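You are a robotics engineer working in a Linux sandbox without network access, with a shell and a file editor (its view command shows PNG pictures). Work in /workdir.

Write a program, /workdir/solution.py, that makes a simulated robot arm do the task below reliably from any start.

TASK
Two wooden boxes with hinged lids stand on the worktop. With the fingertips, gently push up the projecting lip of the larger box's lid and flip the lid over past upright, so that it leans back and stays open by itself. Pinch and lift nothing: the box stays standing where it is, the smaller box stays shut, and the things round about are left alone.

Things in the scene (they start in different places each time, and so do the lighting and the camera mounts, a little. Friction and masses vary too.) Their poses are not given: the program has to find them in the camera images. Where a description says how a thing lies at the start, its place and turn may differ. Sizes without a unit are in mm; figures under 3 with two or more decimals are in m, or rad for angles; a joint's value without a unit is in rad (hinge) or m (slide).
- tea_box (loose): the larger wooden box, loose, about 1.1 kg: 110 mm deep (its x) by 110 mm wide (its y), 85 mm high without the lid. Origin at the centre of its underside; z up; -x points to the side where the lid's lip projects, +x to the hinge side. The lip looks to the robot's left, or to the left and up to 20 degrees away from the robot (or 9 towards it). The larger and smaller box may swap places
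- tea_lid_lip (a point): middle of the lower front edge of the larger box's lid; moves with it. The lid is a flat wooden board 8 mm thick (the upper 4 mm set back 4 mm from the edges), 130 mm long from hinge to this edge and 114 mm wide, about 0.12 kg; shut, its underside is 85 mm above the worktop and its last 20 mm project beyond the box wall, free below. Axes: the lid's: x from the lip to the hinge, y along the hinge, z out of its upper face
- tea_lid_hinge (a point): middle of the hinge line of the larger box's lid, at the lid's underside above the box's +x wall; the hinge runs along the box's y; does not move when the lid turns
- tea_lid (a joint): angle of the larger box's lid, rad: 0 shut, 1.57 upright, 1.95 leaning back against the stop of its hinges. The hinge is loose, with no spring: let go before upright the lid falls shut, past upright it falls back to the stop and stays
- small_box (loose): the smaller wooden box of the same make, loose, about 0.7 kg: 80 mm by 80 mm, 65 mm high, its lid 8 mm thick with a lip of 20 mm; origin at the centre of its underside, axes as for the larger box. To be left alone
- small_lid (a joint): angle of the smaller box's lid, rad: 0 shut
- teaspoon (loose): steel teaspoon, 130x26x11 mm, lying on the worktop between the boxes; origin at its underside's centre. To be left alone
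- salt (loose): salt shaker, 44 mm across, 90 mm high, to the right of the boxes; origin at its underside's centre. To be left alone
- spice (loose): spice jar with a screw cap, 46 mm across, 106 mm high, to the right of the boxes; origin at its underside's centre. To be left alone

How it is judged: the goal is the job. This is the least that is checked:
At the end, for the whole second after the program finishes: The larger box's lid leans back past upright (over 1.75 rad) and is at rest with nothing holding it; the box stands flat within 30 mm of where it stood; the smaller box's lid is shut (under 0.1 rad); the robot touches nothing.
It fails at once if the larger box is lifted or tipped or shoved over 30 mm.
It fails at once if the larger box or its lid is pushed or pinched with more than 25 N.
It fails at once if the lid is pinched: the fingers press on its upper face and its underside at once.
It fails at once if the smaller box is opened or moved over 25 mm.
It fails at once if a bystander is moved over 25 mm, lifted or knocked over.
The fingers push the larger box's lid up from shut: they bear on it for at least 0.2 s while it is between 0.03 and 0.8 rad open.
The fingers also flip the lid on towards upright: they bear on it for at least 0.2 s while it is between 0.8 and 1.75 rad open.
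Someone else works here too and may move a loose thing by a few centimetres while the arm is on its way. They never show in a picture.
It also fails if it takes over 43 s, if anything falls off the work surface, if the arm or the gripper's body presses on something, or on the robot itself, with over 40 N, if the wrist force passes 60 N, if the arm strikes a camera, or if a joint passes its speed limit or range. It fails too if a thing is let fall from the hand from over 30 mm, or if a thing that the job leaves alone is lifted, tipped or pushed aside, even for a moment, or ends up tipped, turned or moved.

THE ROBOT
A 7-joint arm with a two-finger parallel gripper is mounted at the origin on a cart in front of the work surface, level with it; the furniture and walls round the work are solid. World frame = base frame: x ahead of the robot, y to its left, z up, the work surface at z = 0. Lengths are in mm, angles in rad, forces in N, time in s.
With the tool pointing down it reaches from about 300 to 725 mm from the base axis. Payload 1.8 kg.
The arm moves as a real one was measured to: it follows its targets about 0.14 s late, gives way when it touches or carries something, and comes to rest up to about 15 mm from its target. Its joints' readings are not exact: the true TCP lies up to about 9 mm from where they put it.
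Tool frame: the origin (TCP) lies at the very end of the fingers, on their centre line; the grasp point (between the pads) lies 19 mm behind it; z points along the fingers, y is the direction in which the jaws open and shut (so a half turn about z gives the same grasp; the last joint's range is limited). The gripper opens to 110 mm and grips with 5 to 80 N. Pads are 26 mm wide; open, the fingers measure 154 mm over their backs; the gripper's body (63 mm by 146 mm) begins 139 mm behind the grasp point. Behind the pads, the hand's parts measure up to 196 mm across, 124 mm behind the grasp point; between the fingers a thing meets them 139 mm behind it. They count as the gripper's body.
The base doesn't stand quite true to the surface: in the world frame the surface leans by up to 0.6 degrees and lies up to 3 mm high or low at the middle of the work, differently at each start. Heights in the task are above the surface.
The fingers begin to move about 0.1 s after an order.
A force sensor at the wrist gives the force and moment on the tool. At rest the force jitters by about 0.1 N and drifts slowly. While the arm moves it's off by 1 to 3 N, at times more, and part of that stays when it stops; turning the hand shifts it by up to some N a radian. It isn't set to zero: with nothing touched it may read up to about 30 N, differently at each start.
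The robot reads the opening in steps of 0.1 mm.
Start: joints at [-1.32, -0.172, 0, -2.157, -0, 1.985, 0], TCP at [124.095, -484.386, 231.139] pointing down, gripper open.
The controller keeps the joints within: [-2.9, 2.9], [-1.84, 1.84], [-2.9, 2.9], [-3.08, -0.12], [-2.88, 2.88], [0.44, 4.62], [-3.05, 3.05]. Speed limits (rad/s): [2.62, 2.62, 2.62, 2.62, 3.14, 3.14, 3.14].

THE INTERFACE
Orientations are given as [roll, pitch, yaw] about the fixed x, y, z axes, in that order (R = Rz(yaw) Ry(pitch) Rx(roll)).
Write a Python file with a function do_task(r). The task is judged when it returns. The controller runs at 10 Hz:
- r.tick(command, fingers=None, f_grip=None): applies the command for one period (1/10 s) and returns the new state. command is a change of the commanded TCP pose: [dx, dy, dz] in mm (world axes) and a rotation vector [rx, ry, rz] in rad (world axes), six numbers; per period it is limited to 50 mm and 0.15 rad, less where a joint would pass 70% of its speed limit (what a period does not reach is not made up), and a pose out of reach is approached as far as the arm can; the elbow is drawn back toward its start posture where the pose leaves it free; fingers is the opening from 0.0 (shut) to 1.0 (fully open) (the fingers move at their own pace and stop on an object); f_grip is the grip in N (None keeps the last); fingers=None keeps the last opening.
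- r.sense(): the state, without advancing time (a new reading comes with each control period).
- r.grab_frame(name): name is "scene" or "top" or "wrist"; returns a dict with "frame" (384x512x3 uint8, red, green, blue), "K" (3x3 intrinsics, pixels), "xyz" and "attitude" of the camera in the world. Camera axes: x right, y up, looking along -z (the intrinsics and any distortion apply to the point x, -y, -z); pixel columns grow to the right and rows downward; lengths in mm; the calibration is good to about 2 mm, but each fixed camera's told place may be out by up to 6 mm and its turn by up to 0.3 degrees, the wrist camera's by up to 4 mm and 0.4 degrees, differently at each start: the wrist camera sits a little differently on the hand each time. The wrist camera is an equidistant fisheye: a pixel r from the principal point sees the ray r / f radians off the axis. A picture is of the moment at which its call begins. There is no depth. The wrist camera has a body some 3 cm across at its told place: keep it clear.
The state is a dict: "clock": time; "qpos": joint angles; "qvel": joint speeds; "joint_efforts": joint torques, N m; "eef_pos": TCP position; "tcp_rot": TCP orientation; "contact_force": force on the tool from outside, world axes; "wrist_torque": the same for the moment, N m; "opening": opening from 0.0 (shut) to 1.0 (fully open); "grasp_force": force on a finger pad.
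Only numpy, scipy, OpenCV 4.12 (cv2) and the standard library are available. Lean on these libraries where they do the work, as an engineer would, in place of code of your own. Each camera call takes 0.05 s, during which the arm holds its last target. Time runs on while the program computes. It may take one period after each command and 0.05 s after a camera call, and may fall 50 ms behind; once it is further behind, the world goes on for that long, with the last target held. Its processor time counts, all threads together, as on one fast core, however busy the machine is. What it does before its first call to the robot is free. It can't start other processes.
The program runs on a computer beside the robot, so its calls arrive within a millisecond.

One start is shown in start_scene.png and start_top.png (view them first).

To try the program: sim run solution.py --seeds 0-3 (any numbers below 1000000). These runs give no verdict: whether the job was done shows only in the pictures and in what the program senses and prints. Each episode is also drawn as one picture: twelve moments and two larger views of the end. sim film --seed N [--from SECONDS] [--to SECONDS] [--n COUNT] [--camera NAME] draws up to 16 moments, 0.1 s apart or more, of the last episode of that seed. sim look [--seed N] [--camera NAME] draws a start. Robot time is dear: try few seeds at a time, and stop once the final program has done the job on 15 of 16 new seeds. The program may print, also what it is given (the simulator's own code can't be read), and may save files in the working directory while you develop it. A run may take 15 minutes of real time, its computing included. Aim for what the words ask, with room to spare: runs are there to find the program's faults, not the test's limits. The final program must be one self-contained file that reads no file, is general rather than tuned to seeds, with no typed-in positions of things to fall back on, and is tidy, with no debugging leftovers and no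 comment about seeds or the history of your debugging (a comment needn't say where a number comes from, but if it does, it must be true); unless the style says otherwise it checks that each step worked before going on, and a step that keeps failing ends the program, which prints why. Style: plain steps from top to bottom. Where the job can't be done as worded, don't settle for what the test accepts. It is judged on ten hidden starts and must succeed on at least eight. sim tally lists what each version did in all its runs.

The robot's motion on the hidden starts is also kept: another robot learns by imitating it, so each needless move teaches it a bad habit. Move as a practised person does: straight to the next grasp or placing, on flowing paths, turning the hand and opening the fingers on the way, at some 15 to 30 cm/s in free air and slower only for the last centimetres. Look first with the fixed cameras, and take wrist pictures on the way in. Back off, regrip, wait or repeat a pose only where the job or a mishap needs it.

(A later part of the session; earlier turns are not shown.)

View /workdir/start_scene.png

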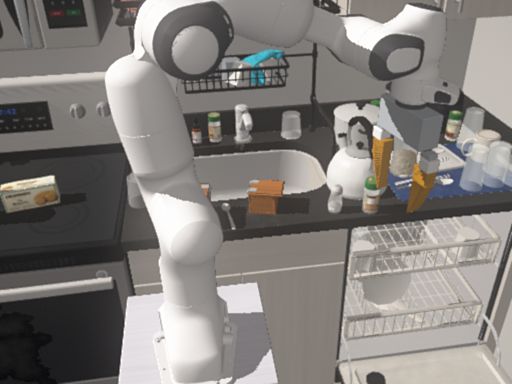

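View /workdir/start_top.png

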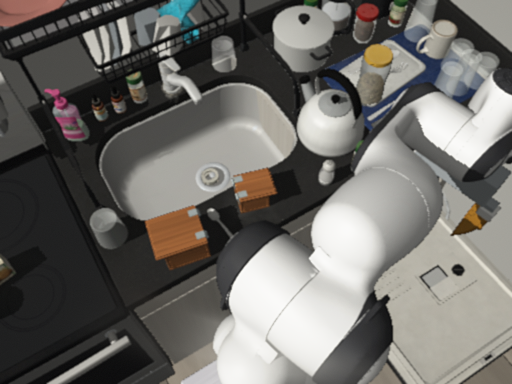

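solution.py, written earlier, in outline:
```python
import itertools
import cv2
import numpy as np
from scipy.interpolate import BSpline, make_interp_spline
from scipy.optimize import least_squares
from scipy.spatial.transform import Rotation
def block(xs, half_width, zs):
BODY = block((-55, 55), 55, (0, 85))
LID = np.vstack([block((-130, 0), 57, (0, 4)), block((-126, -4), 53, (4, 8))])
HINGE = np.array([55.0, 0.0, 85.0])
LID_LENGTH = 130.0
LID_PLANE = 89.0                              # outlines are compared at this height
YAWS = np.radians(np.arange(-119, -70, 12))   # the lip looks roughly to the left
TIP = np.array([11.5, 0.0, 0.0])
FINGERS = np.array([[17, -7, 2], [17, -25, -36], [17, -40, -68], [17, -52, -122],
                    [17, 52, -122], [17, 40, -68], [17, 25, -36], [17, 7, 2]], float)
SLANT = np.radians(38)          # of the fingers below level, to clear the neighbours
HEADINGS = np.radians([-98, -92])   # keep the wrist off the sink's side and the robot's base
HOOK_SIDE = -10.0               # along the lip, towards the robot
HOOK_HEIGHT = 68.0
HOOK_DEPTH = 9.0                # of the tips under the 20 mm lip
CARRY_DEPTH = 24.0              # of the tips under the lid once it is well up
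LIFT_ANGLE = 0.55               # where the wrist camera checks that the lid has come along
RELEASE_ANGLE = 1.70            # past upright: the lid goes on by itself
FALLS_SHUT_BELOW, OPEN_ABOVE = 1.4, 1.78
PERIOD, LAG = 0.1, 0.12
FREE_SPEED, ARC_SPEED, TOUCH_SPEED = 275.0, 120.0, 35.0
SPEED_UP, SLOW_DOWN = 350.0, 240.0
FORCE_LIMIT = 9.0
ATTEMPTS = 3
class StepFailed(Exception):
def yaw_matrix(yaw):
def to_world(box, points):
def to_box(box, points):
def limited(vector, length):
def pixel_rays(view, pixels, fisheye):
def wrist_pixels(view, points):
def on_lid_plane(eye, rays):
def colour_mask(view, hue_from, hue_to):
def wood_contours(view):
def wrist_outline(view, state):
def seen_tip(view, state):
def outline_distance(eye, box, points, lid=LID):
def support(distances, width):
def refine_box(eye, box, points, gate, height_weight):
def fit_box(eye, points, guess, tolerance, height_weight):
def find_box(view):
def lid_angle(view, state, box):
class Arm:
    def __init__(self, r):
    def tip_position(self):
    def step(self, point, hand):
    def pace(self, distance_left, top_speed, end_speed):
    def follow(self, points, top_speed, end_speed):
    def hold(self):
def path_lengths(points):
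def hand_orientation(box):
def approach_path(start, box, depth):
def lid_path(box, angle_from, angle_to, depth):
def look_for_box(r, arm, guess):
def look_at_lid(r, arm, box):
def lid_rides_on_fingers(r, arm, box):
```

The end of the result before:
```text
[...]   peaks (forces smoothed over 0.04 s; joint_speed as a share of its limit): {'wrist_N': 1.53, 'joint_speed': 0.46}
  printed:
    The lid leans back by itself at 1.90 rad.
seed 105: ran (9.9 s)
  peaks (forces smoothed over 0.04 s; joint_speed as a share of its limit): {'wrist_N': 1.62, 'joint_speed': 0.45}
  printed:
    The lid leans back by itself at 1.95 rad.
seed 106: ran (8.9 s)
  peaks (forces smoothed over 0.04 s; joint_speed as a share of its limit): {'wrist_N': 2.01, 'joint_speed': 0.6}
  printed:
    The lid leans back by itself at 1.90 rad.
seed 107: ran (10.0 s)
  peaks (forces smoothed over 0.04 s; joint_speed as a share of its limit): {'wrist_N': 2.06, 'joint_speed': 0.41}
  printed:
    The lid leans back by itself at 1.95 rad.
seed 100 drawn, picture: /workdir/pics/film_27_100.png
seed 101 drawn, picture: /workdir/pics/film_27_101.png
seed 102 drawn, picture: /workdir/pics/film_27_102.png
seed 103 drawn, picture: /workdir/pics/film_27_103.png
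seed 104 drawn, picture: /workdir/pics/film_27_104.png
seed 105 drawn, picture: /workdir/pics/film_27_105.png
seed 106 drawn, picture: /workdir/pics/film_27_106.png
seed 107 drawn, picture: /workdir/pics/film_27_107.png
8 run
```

```bash
cd /workdir; for s in $(seq 200 259); do sim look --seed $s --camera top >/dev/null; done; python3 - <<'E'
import pickle,glob
import solution
from solution import *
V0=pickle.load(open(sorted(glob.glob('d/p_*'))[0],'rb'))['top']
rb=solution.refine_box;st=[]
def spy(eye,box,points,g,h):
    b=rb(eye,box,points,g,h); d=outline_distance(eye,b,points)
    if g<10: st.append(((abs(d)<9).sum(),(d<-9).sum()/(abs(d)<9).sum()))
    return b
solution.refine_box=spy
B=[find_box(dict(V0,frame=cv2.imread(f'pics/look_{i}.png')[:,:,::-1].copy())) for i in range(200,260)]
print([200+i for i,b in enumerate(B) if b is None]); print(np.min(st,0),np.max(st,0))
A=np.array([b for b in B if b is not None]);A[:,3]=np.degrees(A[:,3]);print(A.min(0),A.max(0))
ims=[cv2.imread(f'pics/film_27_{s}.png')[675:,600:] for s in range(100,108)]
cv2.imwrite('m.png',np.vstack([np.hstack([i[100:380,:480] for i in ims[k*4:k*4+4]]) for k in range(2)]))
E
```

View /workdir/m.png

```text
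[ WARN:0@0.601] global loadsave.cpp:275 findDecoder imread_('pics/look_200.png'): can't open/read file: check file path/integrity
Traceback (most recent call last):
  File "<stdin>", line 11, in <module>
TypeError: 'NoneType' object is not subscriptable
```

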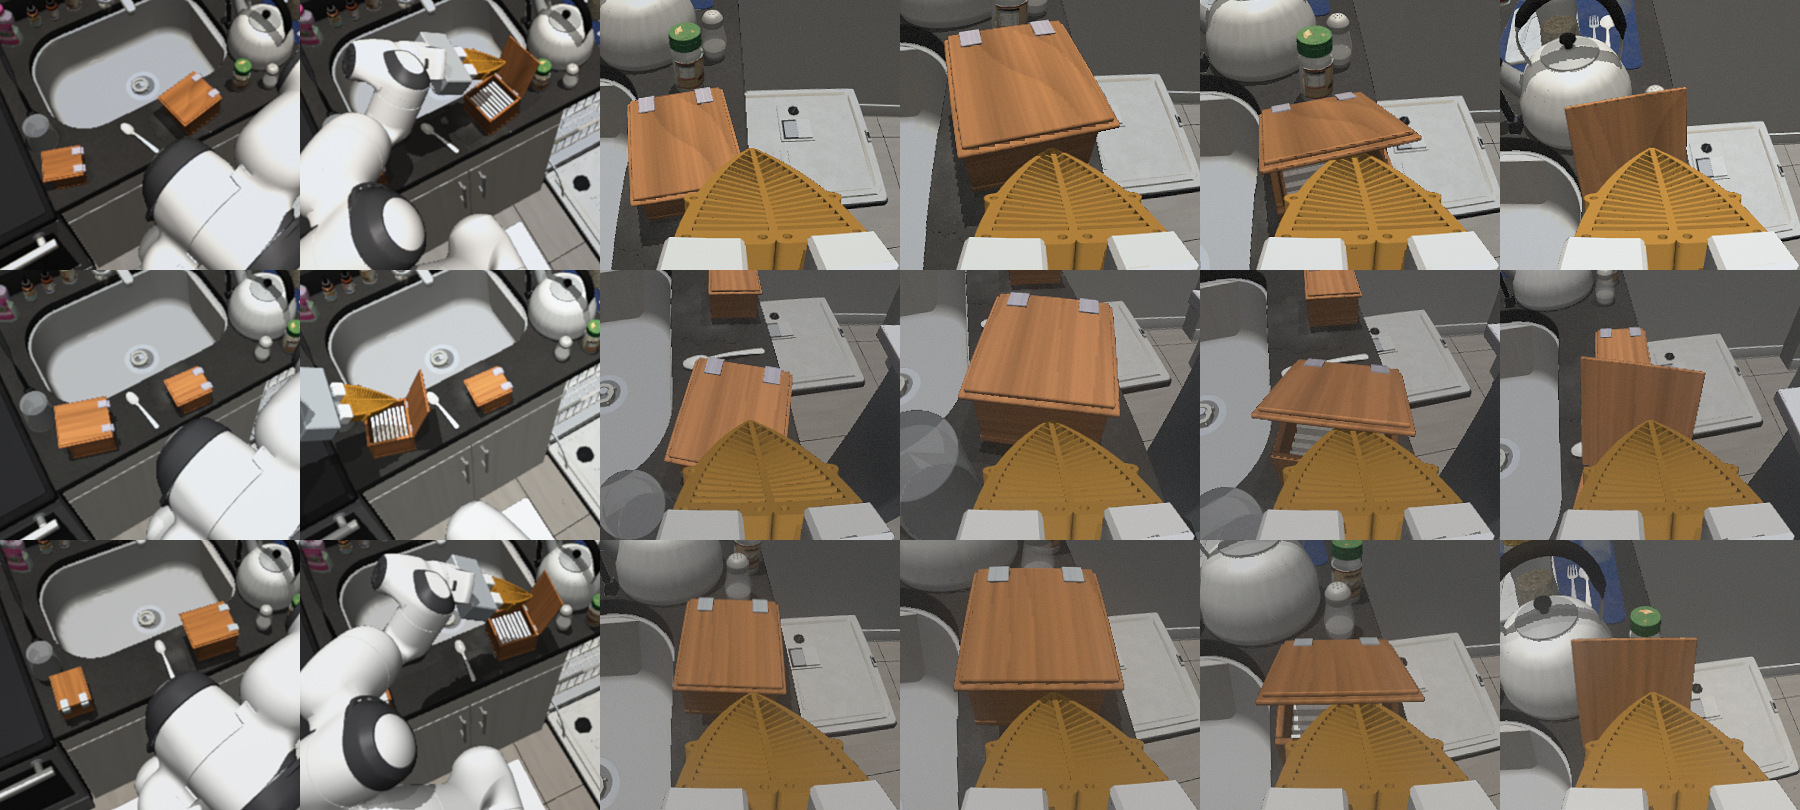

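```bash
cd /workdir; ls -t pics | head -70 | tr '\n' ' '; ls pics | wc -l; sim look --seed 200 --camera top
```

```text
look_75.png look_74.png look_73.png look_72.png look_71.png look_70.png look_69.png look_68.png look_67.png look_66.png look_65.png look_64.png look_63.png look_62.png look_61.png look_60.png look_59.png look_58.png look_57.png look_56.png look_55.png look_54.png look_53.png look_52.png look_51.png look_50.png look_49.png look_48.png look_47.png look_46.png look_45.png look_44.png look_43.png look_42.png look_41.png look_40.png look_39.png look_38.png look_37.png look_36.png look_35.png look_34.png look_33.png look_32.png look_31.png look_30.png look_29.png look_28.png look_27.png look_26.png look_25.png look_24.png look_23.png look_22.png look_21.png look_20.png look_19.png look_18.png look_17.png look_16.png film_27_107.png film_27_106.png film_27_105.png film_27_104.png film_27_103.png film_27_102.png film_27_101.png film_27_100.png part_0_9.png film_19_9.png 98
picture: /workdir/pics/look_76.png
```

```bash
cd /workdir; python3 - <<'E'
import pickle,glob
import solution
from solution import *
V0=pickle.load(open(sorted(glob.glob('d/p_*'))[0],'rb'))['top']
rb=solution.refine_box;st=[]
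def spy(eye,box,points,g,h):
    b=rb(eye,box,points,g,h); d=outline_distance(eye,b,points)
    if g<10: st.append(((abs(d)<9).sum(),(d<-9).sum()/(abs(d)<9).sum()))
    return b
solution.refine_box=spy
B=[find_box(dict(V0,frame=cv2.imread(f'pics/look_{i}.png')[:,:,::-1].copy())) for i in range(16,76)]
print([16+i for i,b in enumerate(B) if b is None]); print(np.min(st,0),np.max(st,0),np.sort(np.array(st)[:,1])[-6:])
A=np.array([b for b in B if b is not None]);A[:,3]=np.degrees(A[:,3]);print(A.min(0),A.max(0))
ims=[cv2.imread(f'pics/film_27_{s}.png')[675:,600:] for s in range(100,108)]
cv2.imwrite('m.png',np.vstack([np.hstack([i[100:380,:480] for i in ims[k*4:k*4+4]]) for k in range(2)]))
E
```

View /workdir/m.png

```text
[]
[1.4600000e+02 1.2755102e-01] [204.        0.28125] [0.1746988  0.18181818 0.19095477 0.20394737 0.24657534 0.28125   ]
[ 4.19420667e+02 -3.57768916e+02 -4.23091013e-02 -1.12207017e+02] [ 4.95355415e+02  1.27645191e+02  2.27151111e-02 -6.43411427e+01]
```

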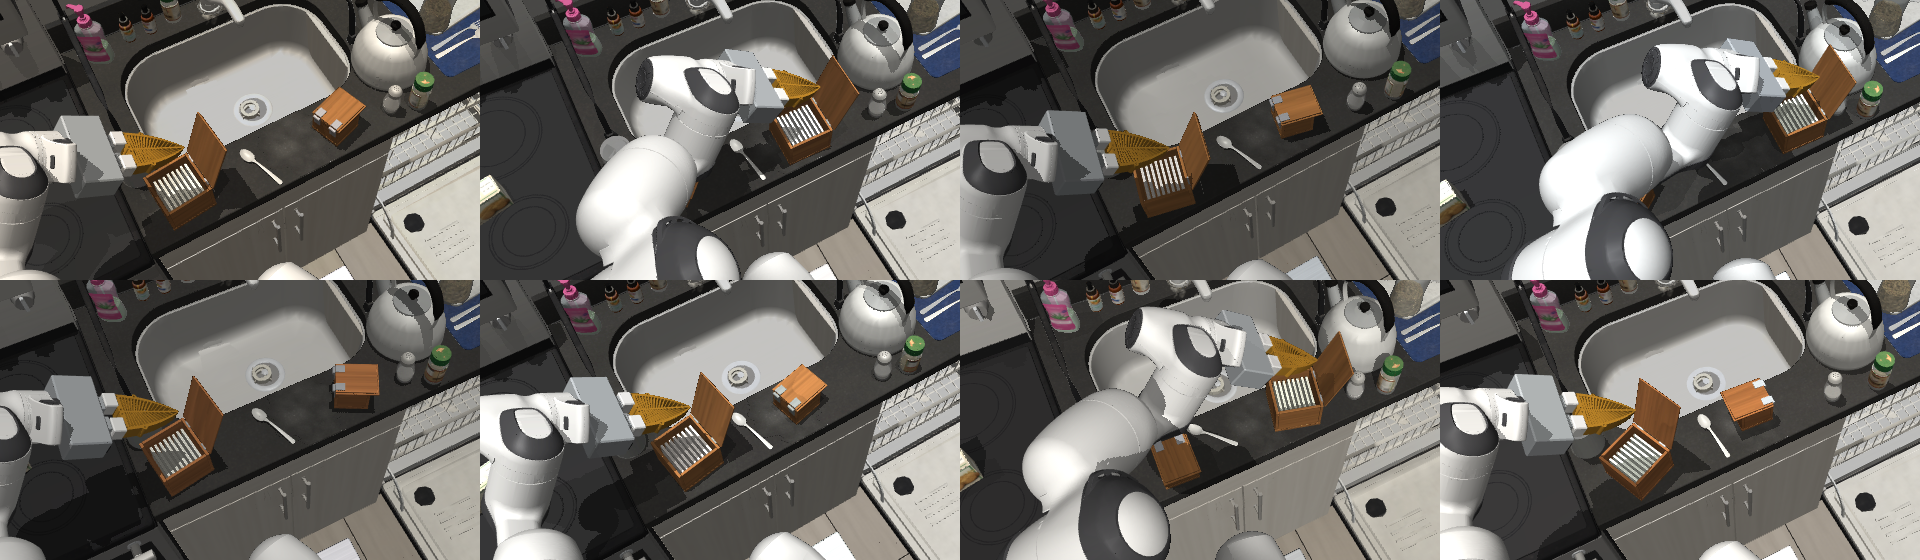

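```bash
cd /workdir; python3 - <<'E'
import pickle,glob
from solution import *
np.set_printoptions(precision=0,suppress=True)
V0=pickle.load(open(sorted(glob.glob('d/p_*'))[0],'rb'))['top']
I=[cv2.imread(f'pics/look_{i}.png') for i in range(16,76)]
A=np.array([find_box(dict(V0,frame=i[:,:,::-1].copy())) for i in I])
lip=np.array([to_world(b,np.array([-110,0,0.]))[:2] for b in A]);g=np.linalg.norm(lip-[583,147],axis=1)
sel=[]
for n,k in (('glass',g),('yawmax',-A[:,3]),('yawmin',A[:,3]),('ymax',-A[:,1]),('ymin',A[:,1]),('xmin',A[:,0])):
    o=np.argsort(k)[:2]; print(n,[(200+int(i),A[i,:2],round(np.degrees(A[i,3])),round(g[i])) for i in o]); sel+=list(o)
ims=[cv2.putText(cv2.resize(I[i][110:320,70:380],None,fx=1.5,fy=1.5),str(200+i),(5,25),0,.8,(0,255,0),2) for i in sel]
cv2.imwrite('m.png',np.vstack([np.hstack(ims[k*4:k*4+4]) for k in range(3)]))
E
```

View /workdir/m.png

```text
glass [(205, array([482.,  17.]), -108, 72), (216, array([495.,  59.]), -99, 74)]
yawmax [(221, array([424., 116.]), -64, 217), (230, array([ 450., -269.]), -73, 352)]
yawmin [(211, array([442.,  43.]), -112, 99), (235, array([ 432., -299.]), -112, 362)]
ymax [(256, array([453., 128.]), -78, 177), (221, array([424., 116.]), -64, 217)]
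ymin [(224, array([ 428., -358.]), -102, 419), (249, array([ 449., -356.]), -106, 411)]
xmin [(238, array([419.,  44.]), -92, 161), (221, array([424., 116.]), -64, 217)]
```

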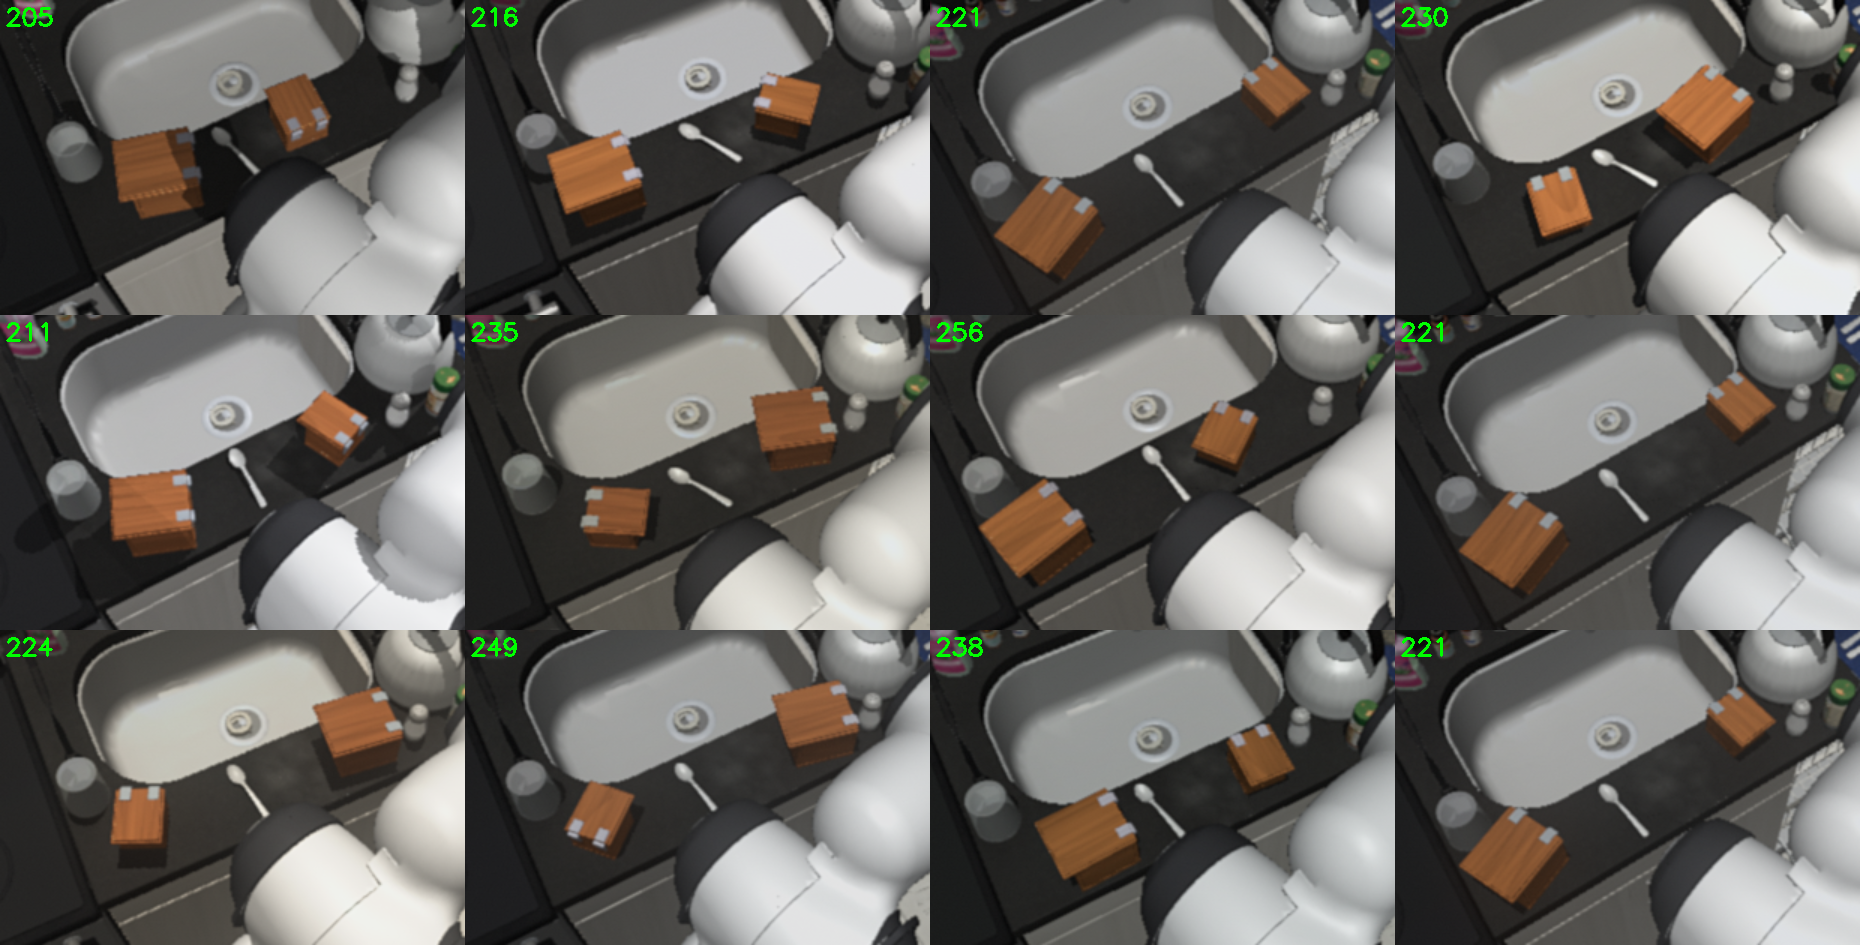

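```bash
cd /workdir; sim run solution.py --seeds 205,211,216,221,230,235,249,256; sim tally
```

```text
seed 205: ran (9.9 s)
  peaks (forces smoothed over 0.04 s; joint_speed as a share of its limit): {'wrist_N': 1.47, 'joint_speed': 0.6}
  printed:
    The lid leans back by itself at 1.90 rad.
seed 211: ran (10.0 s)
  peaks (forces smoothed over 0.04 s; joint_speed as a share of its limit): {'wrist_N': 1.47, 'joint_speed': 0.62}
  printed:
    The lid leans back by itself at 1.90 rad.
seed 216: ran (10.1 s)
  peaks (forces smoothed over 0.04 s; joint_speed as a share of its limit): {'wrist_N': 1.67, 'joint_speed': 0.53}
  printed:
    The lid leans back by itself at 1.90 rad.
seed 221: ran (9.95 s)
  peaks (forces smoothed over 0.04 s; joint_speed as a share of its limit): {'wrist_N': 1.79, 'joint_speed': 0.43}
  printed:
    The lid leans back by itself at 1.90 rad.
seed 230: ran (8.85 s)
  peaks (forces smoothed over 0.04 s; joint_speed as a share of its limit): {'wrist_N': 1.95, 'joint_speed': 0.44}
  printed:
    The lid leans back by itself at 1.95 rad.
seed 235: ran (8.9 s)
  peaks (forces smoothed over 0.04 s; joint_speed as a share of its limit): {'wrist_N': 1.67, 'joint_speed': 0.61}
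  printed:
    The lid leans back by itself at 1.95 rad.
seed 249: ran (9.0 s)
  peaks (forces smoothed over 0.04 s; joint_speed as a share of its limit): {'wrist_N': 1.97, 'joint_speed': 0.6}
  printed:
    The lid leans back by itself at 1.95 rad.
seed 256: ran (10.2 s)
  peaks (forces smoothed over 0.04 s; joint_speed as a share of its limit): {'wrist_N': 1.46, 'joint_speed': 0.46}
  printed:
    The lid leans back by itself at 2.00 rad.
seed 205 drawn, picture: /workdir/pics/film_35_205.png
seed 211 drawn, picture: /workdir/pics/film_35_211.png
seed 216 drawn, picture: /workdir/pics/film_35_216.png
seed 221 drawn, picture: /workdir/pics/film_35_221.png
seed 230 drawn, picture: /workdir/pics/film_35_230.png
seed 235 drawn, picture: /workdir/pics/film_35_235.png
seed 249 drawn, picture: /workdir/pics/film_35_249.png
seed 256 drawn, picture: /workdir/pics/film_35_256.png
8 run
version 1, probe.py: 4 runs, on seeds 0-3; peak wrist force 0 N, highest fall 0 mm, largest shift of a thing to be left alone 0 mm
version 2, t1.py: 2 runs, on seeds 0-1; peak wrist force 4 N, highest fall 0 mm, largest shift of a thing to be left alone 1 mm
version 3, dev.py: 4 runs, on seeds 0-3; peak wrist force 3 N, highest fall 0 mm, largest shift of a thing to be left alone 0 mm
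version 4, dev.py: 6 runs, on seeds 3-8; peak wrist force 2 N, highest fall 0 mm, largest shift of a thing to be left alone 0 mm
version 5, devA.py: 2 runs, on seeds 4-5; peak wrist force 2 N, highest fall 0 mm, largest shift of a thing to be left alone 0 mm
version 6, devB.py: 1 runs, on seeds 9; peak wrist force 3 N, highest fall 0 mm, largest shift of a thing to be left alone 0 mm
version 7, solution.py as it stands: 16 runs, on seeds 100-107,205,211,216,221,230,235,249,256; peak wrist force 2 N, highest fall 0 mm, largest shift of a thing to be left alone 0 mm
```

```bash
cd /workdir; python3 - <<'E'
import cv2,numpy as np
S=[205,211,216,221,230,235,249,256]
ims=[cv2.imread(f'pics/film_35_{s}.png')[675:] for s in S]
t=[np.vstack([i[90:380,600:1080],i[100:350,60:540]]) for i in ims]
cv2.imwrite('m.png',np.vstack([np.hstack(t[k*4:k*4+4]) for k in range(2)]))
E
sim film --seed 249 --from 3.2 --to 8.9 --n 16 --camera scene; sed -n 420,470p solution.py
```

View /workdir/m.png

```text
picture: /workdir/pics/part_1_249.png
    above_lid = to_box(box, arm.tip_position())[2] > HINGE[2] + 35
    if len(arm.trail) > 3 and (not above_lid or lid_rides_on_fingers(r, arm, box)):
        way_back = arm.trail[-3::-1]
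        arm.force_limit = 2 * FORCE_LIMIT
        arm.step(way_back[0], arm.hand)
        arm.follow(way_back, 2 * TOUCH_SPEED, TOUCH_SPEED)
        arm.force_limit = FORCE_LIMIT


def do_task(r):
    box = find_box(r.grab_frame("top"))
    if box is None:
        print("Stopped: the top camera does not see the larger box.")
        return
    arm = Arm(r)

    for attempt in range(ATTEMPTS):
        depth = HOOK_DEPTH + 2.0 * attempt
        try:
            reach_under_lip(r, arm, box, depth)
            push_lip_up(r, arm, box, depth)
            flip_lid_over(arm, box, depth)
            angle = draw_back(r, arm, box)
            if angle < FALLS_SHUT_BELOW:
                raise StepFailed("the lid fell shut again")
        except StepFailed as why:
            print(f"Attempt {attempt + 1} failed: {why}.")
            try:
                back_out(r, arm, box)
            except StepFailed as why:
                print(f"Stopped while backing out: {why}.")
                return
            continue
        if angle > OPEN_ABOVE:
            print(f"The lid leans back by itself at {angle:.2f} rad.")
        else:
            print(f"Stopped: the lid seems to stand at {angle:.2f} rad, short of its stop.")
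        return
    print(f"Stopped: the lid is not open after {ATTEMPTS} attempts.")
```

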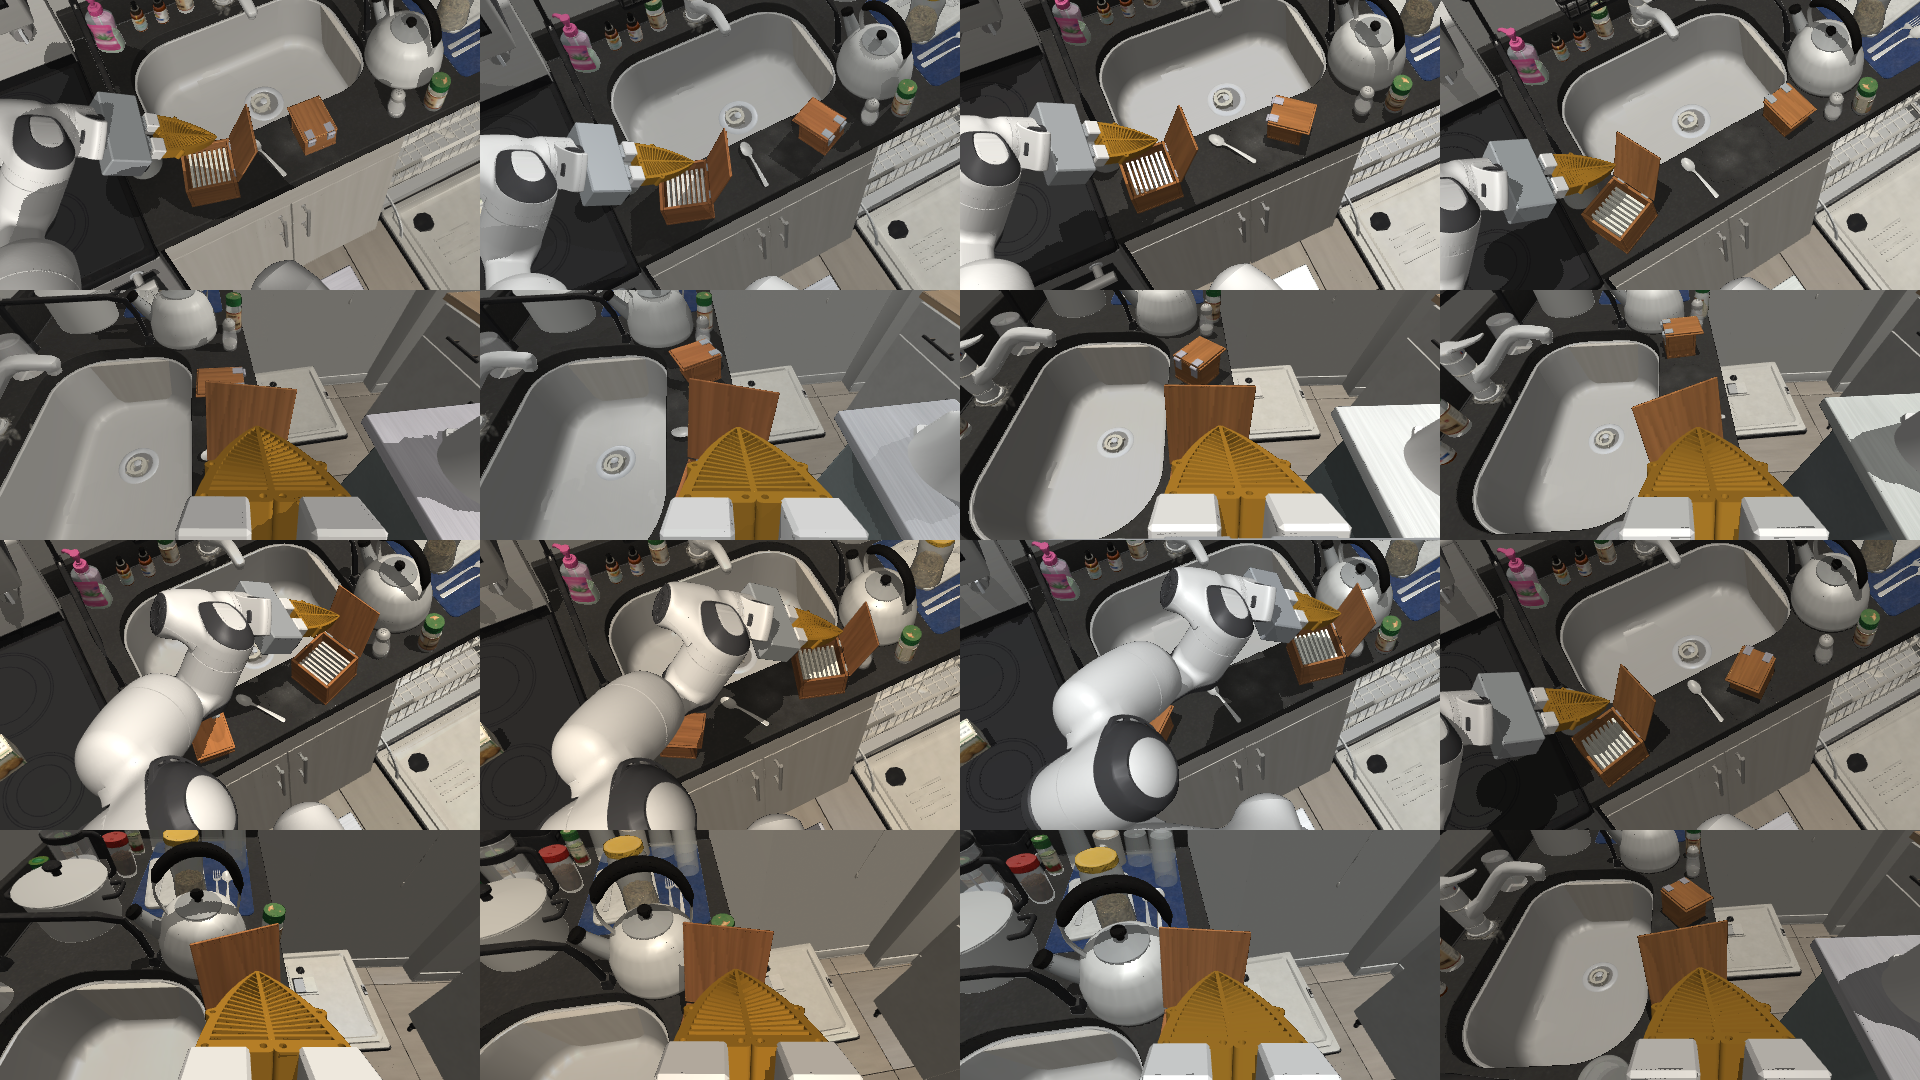

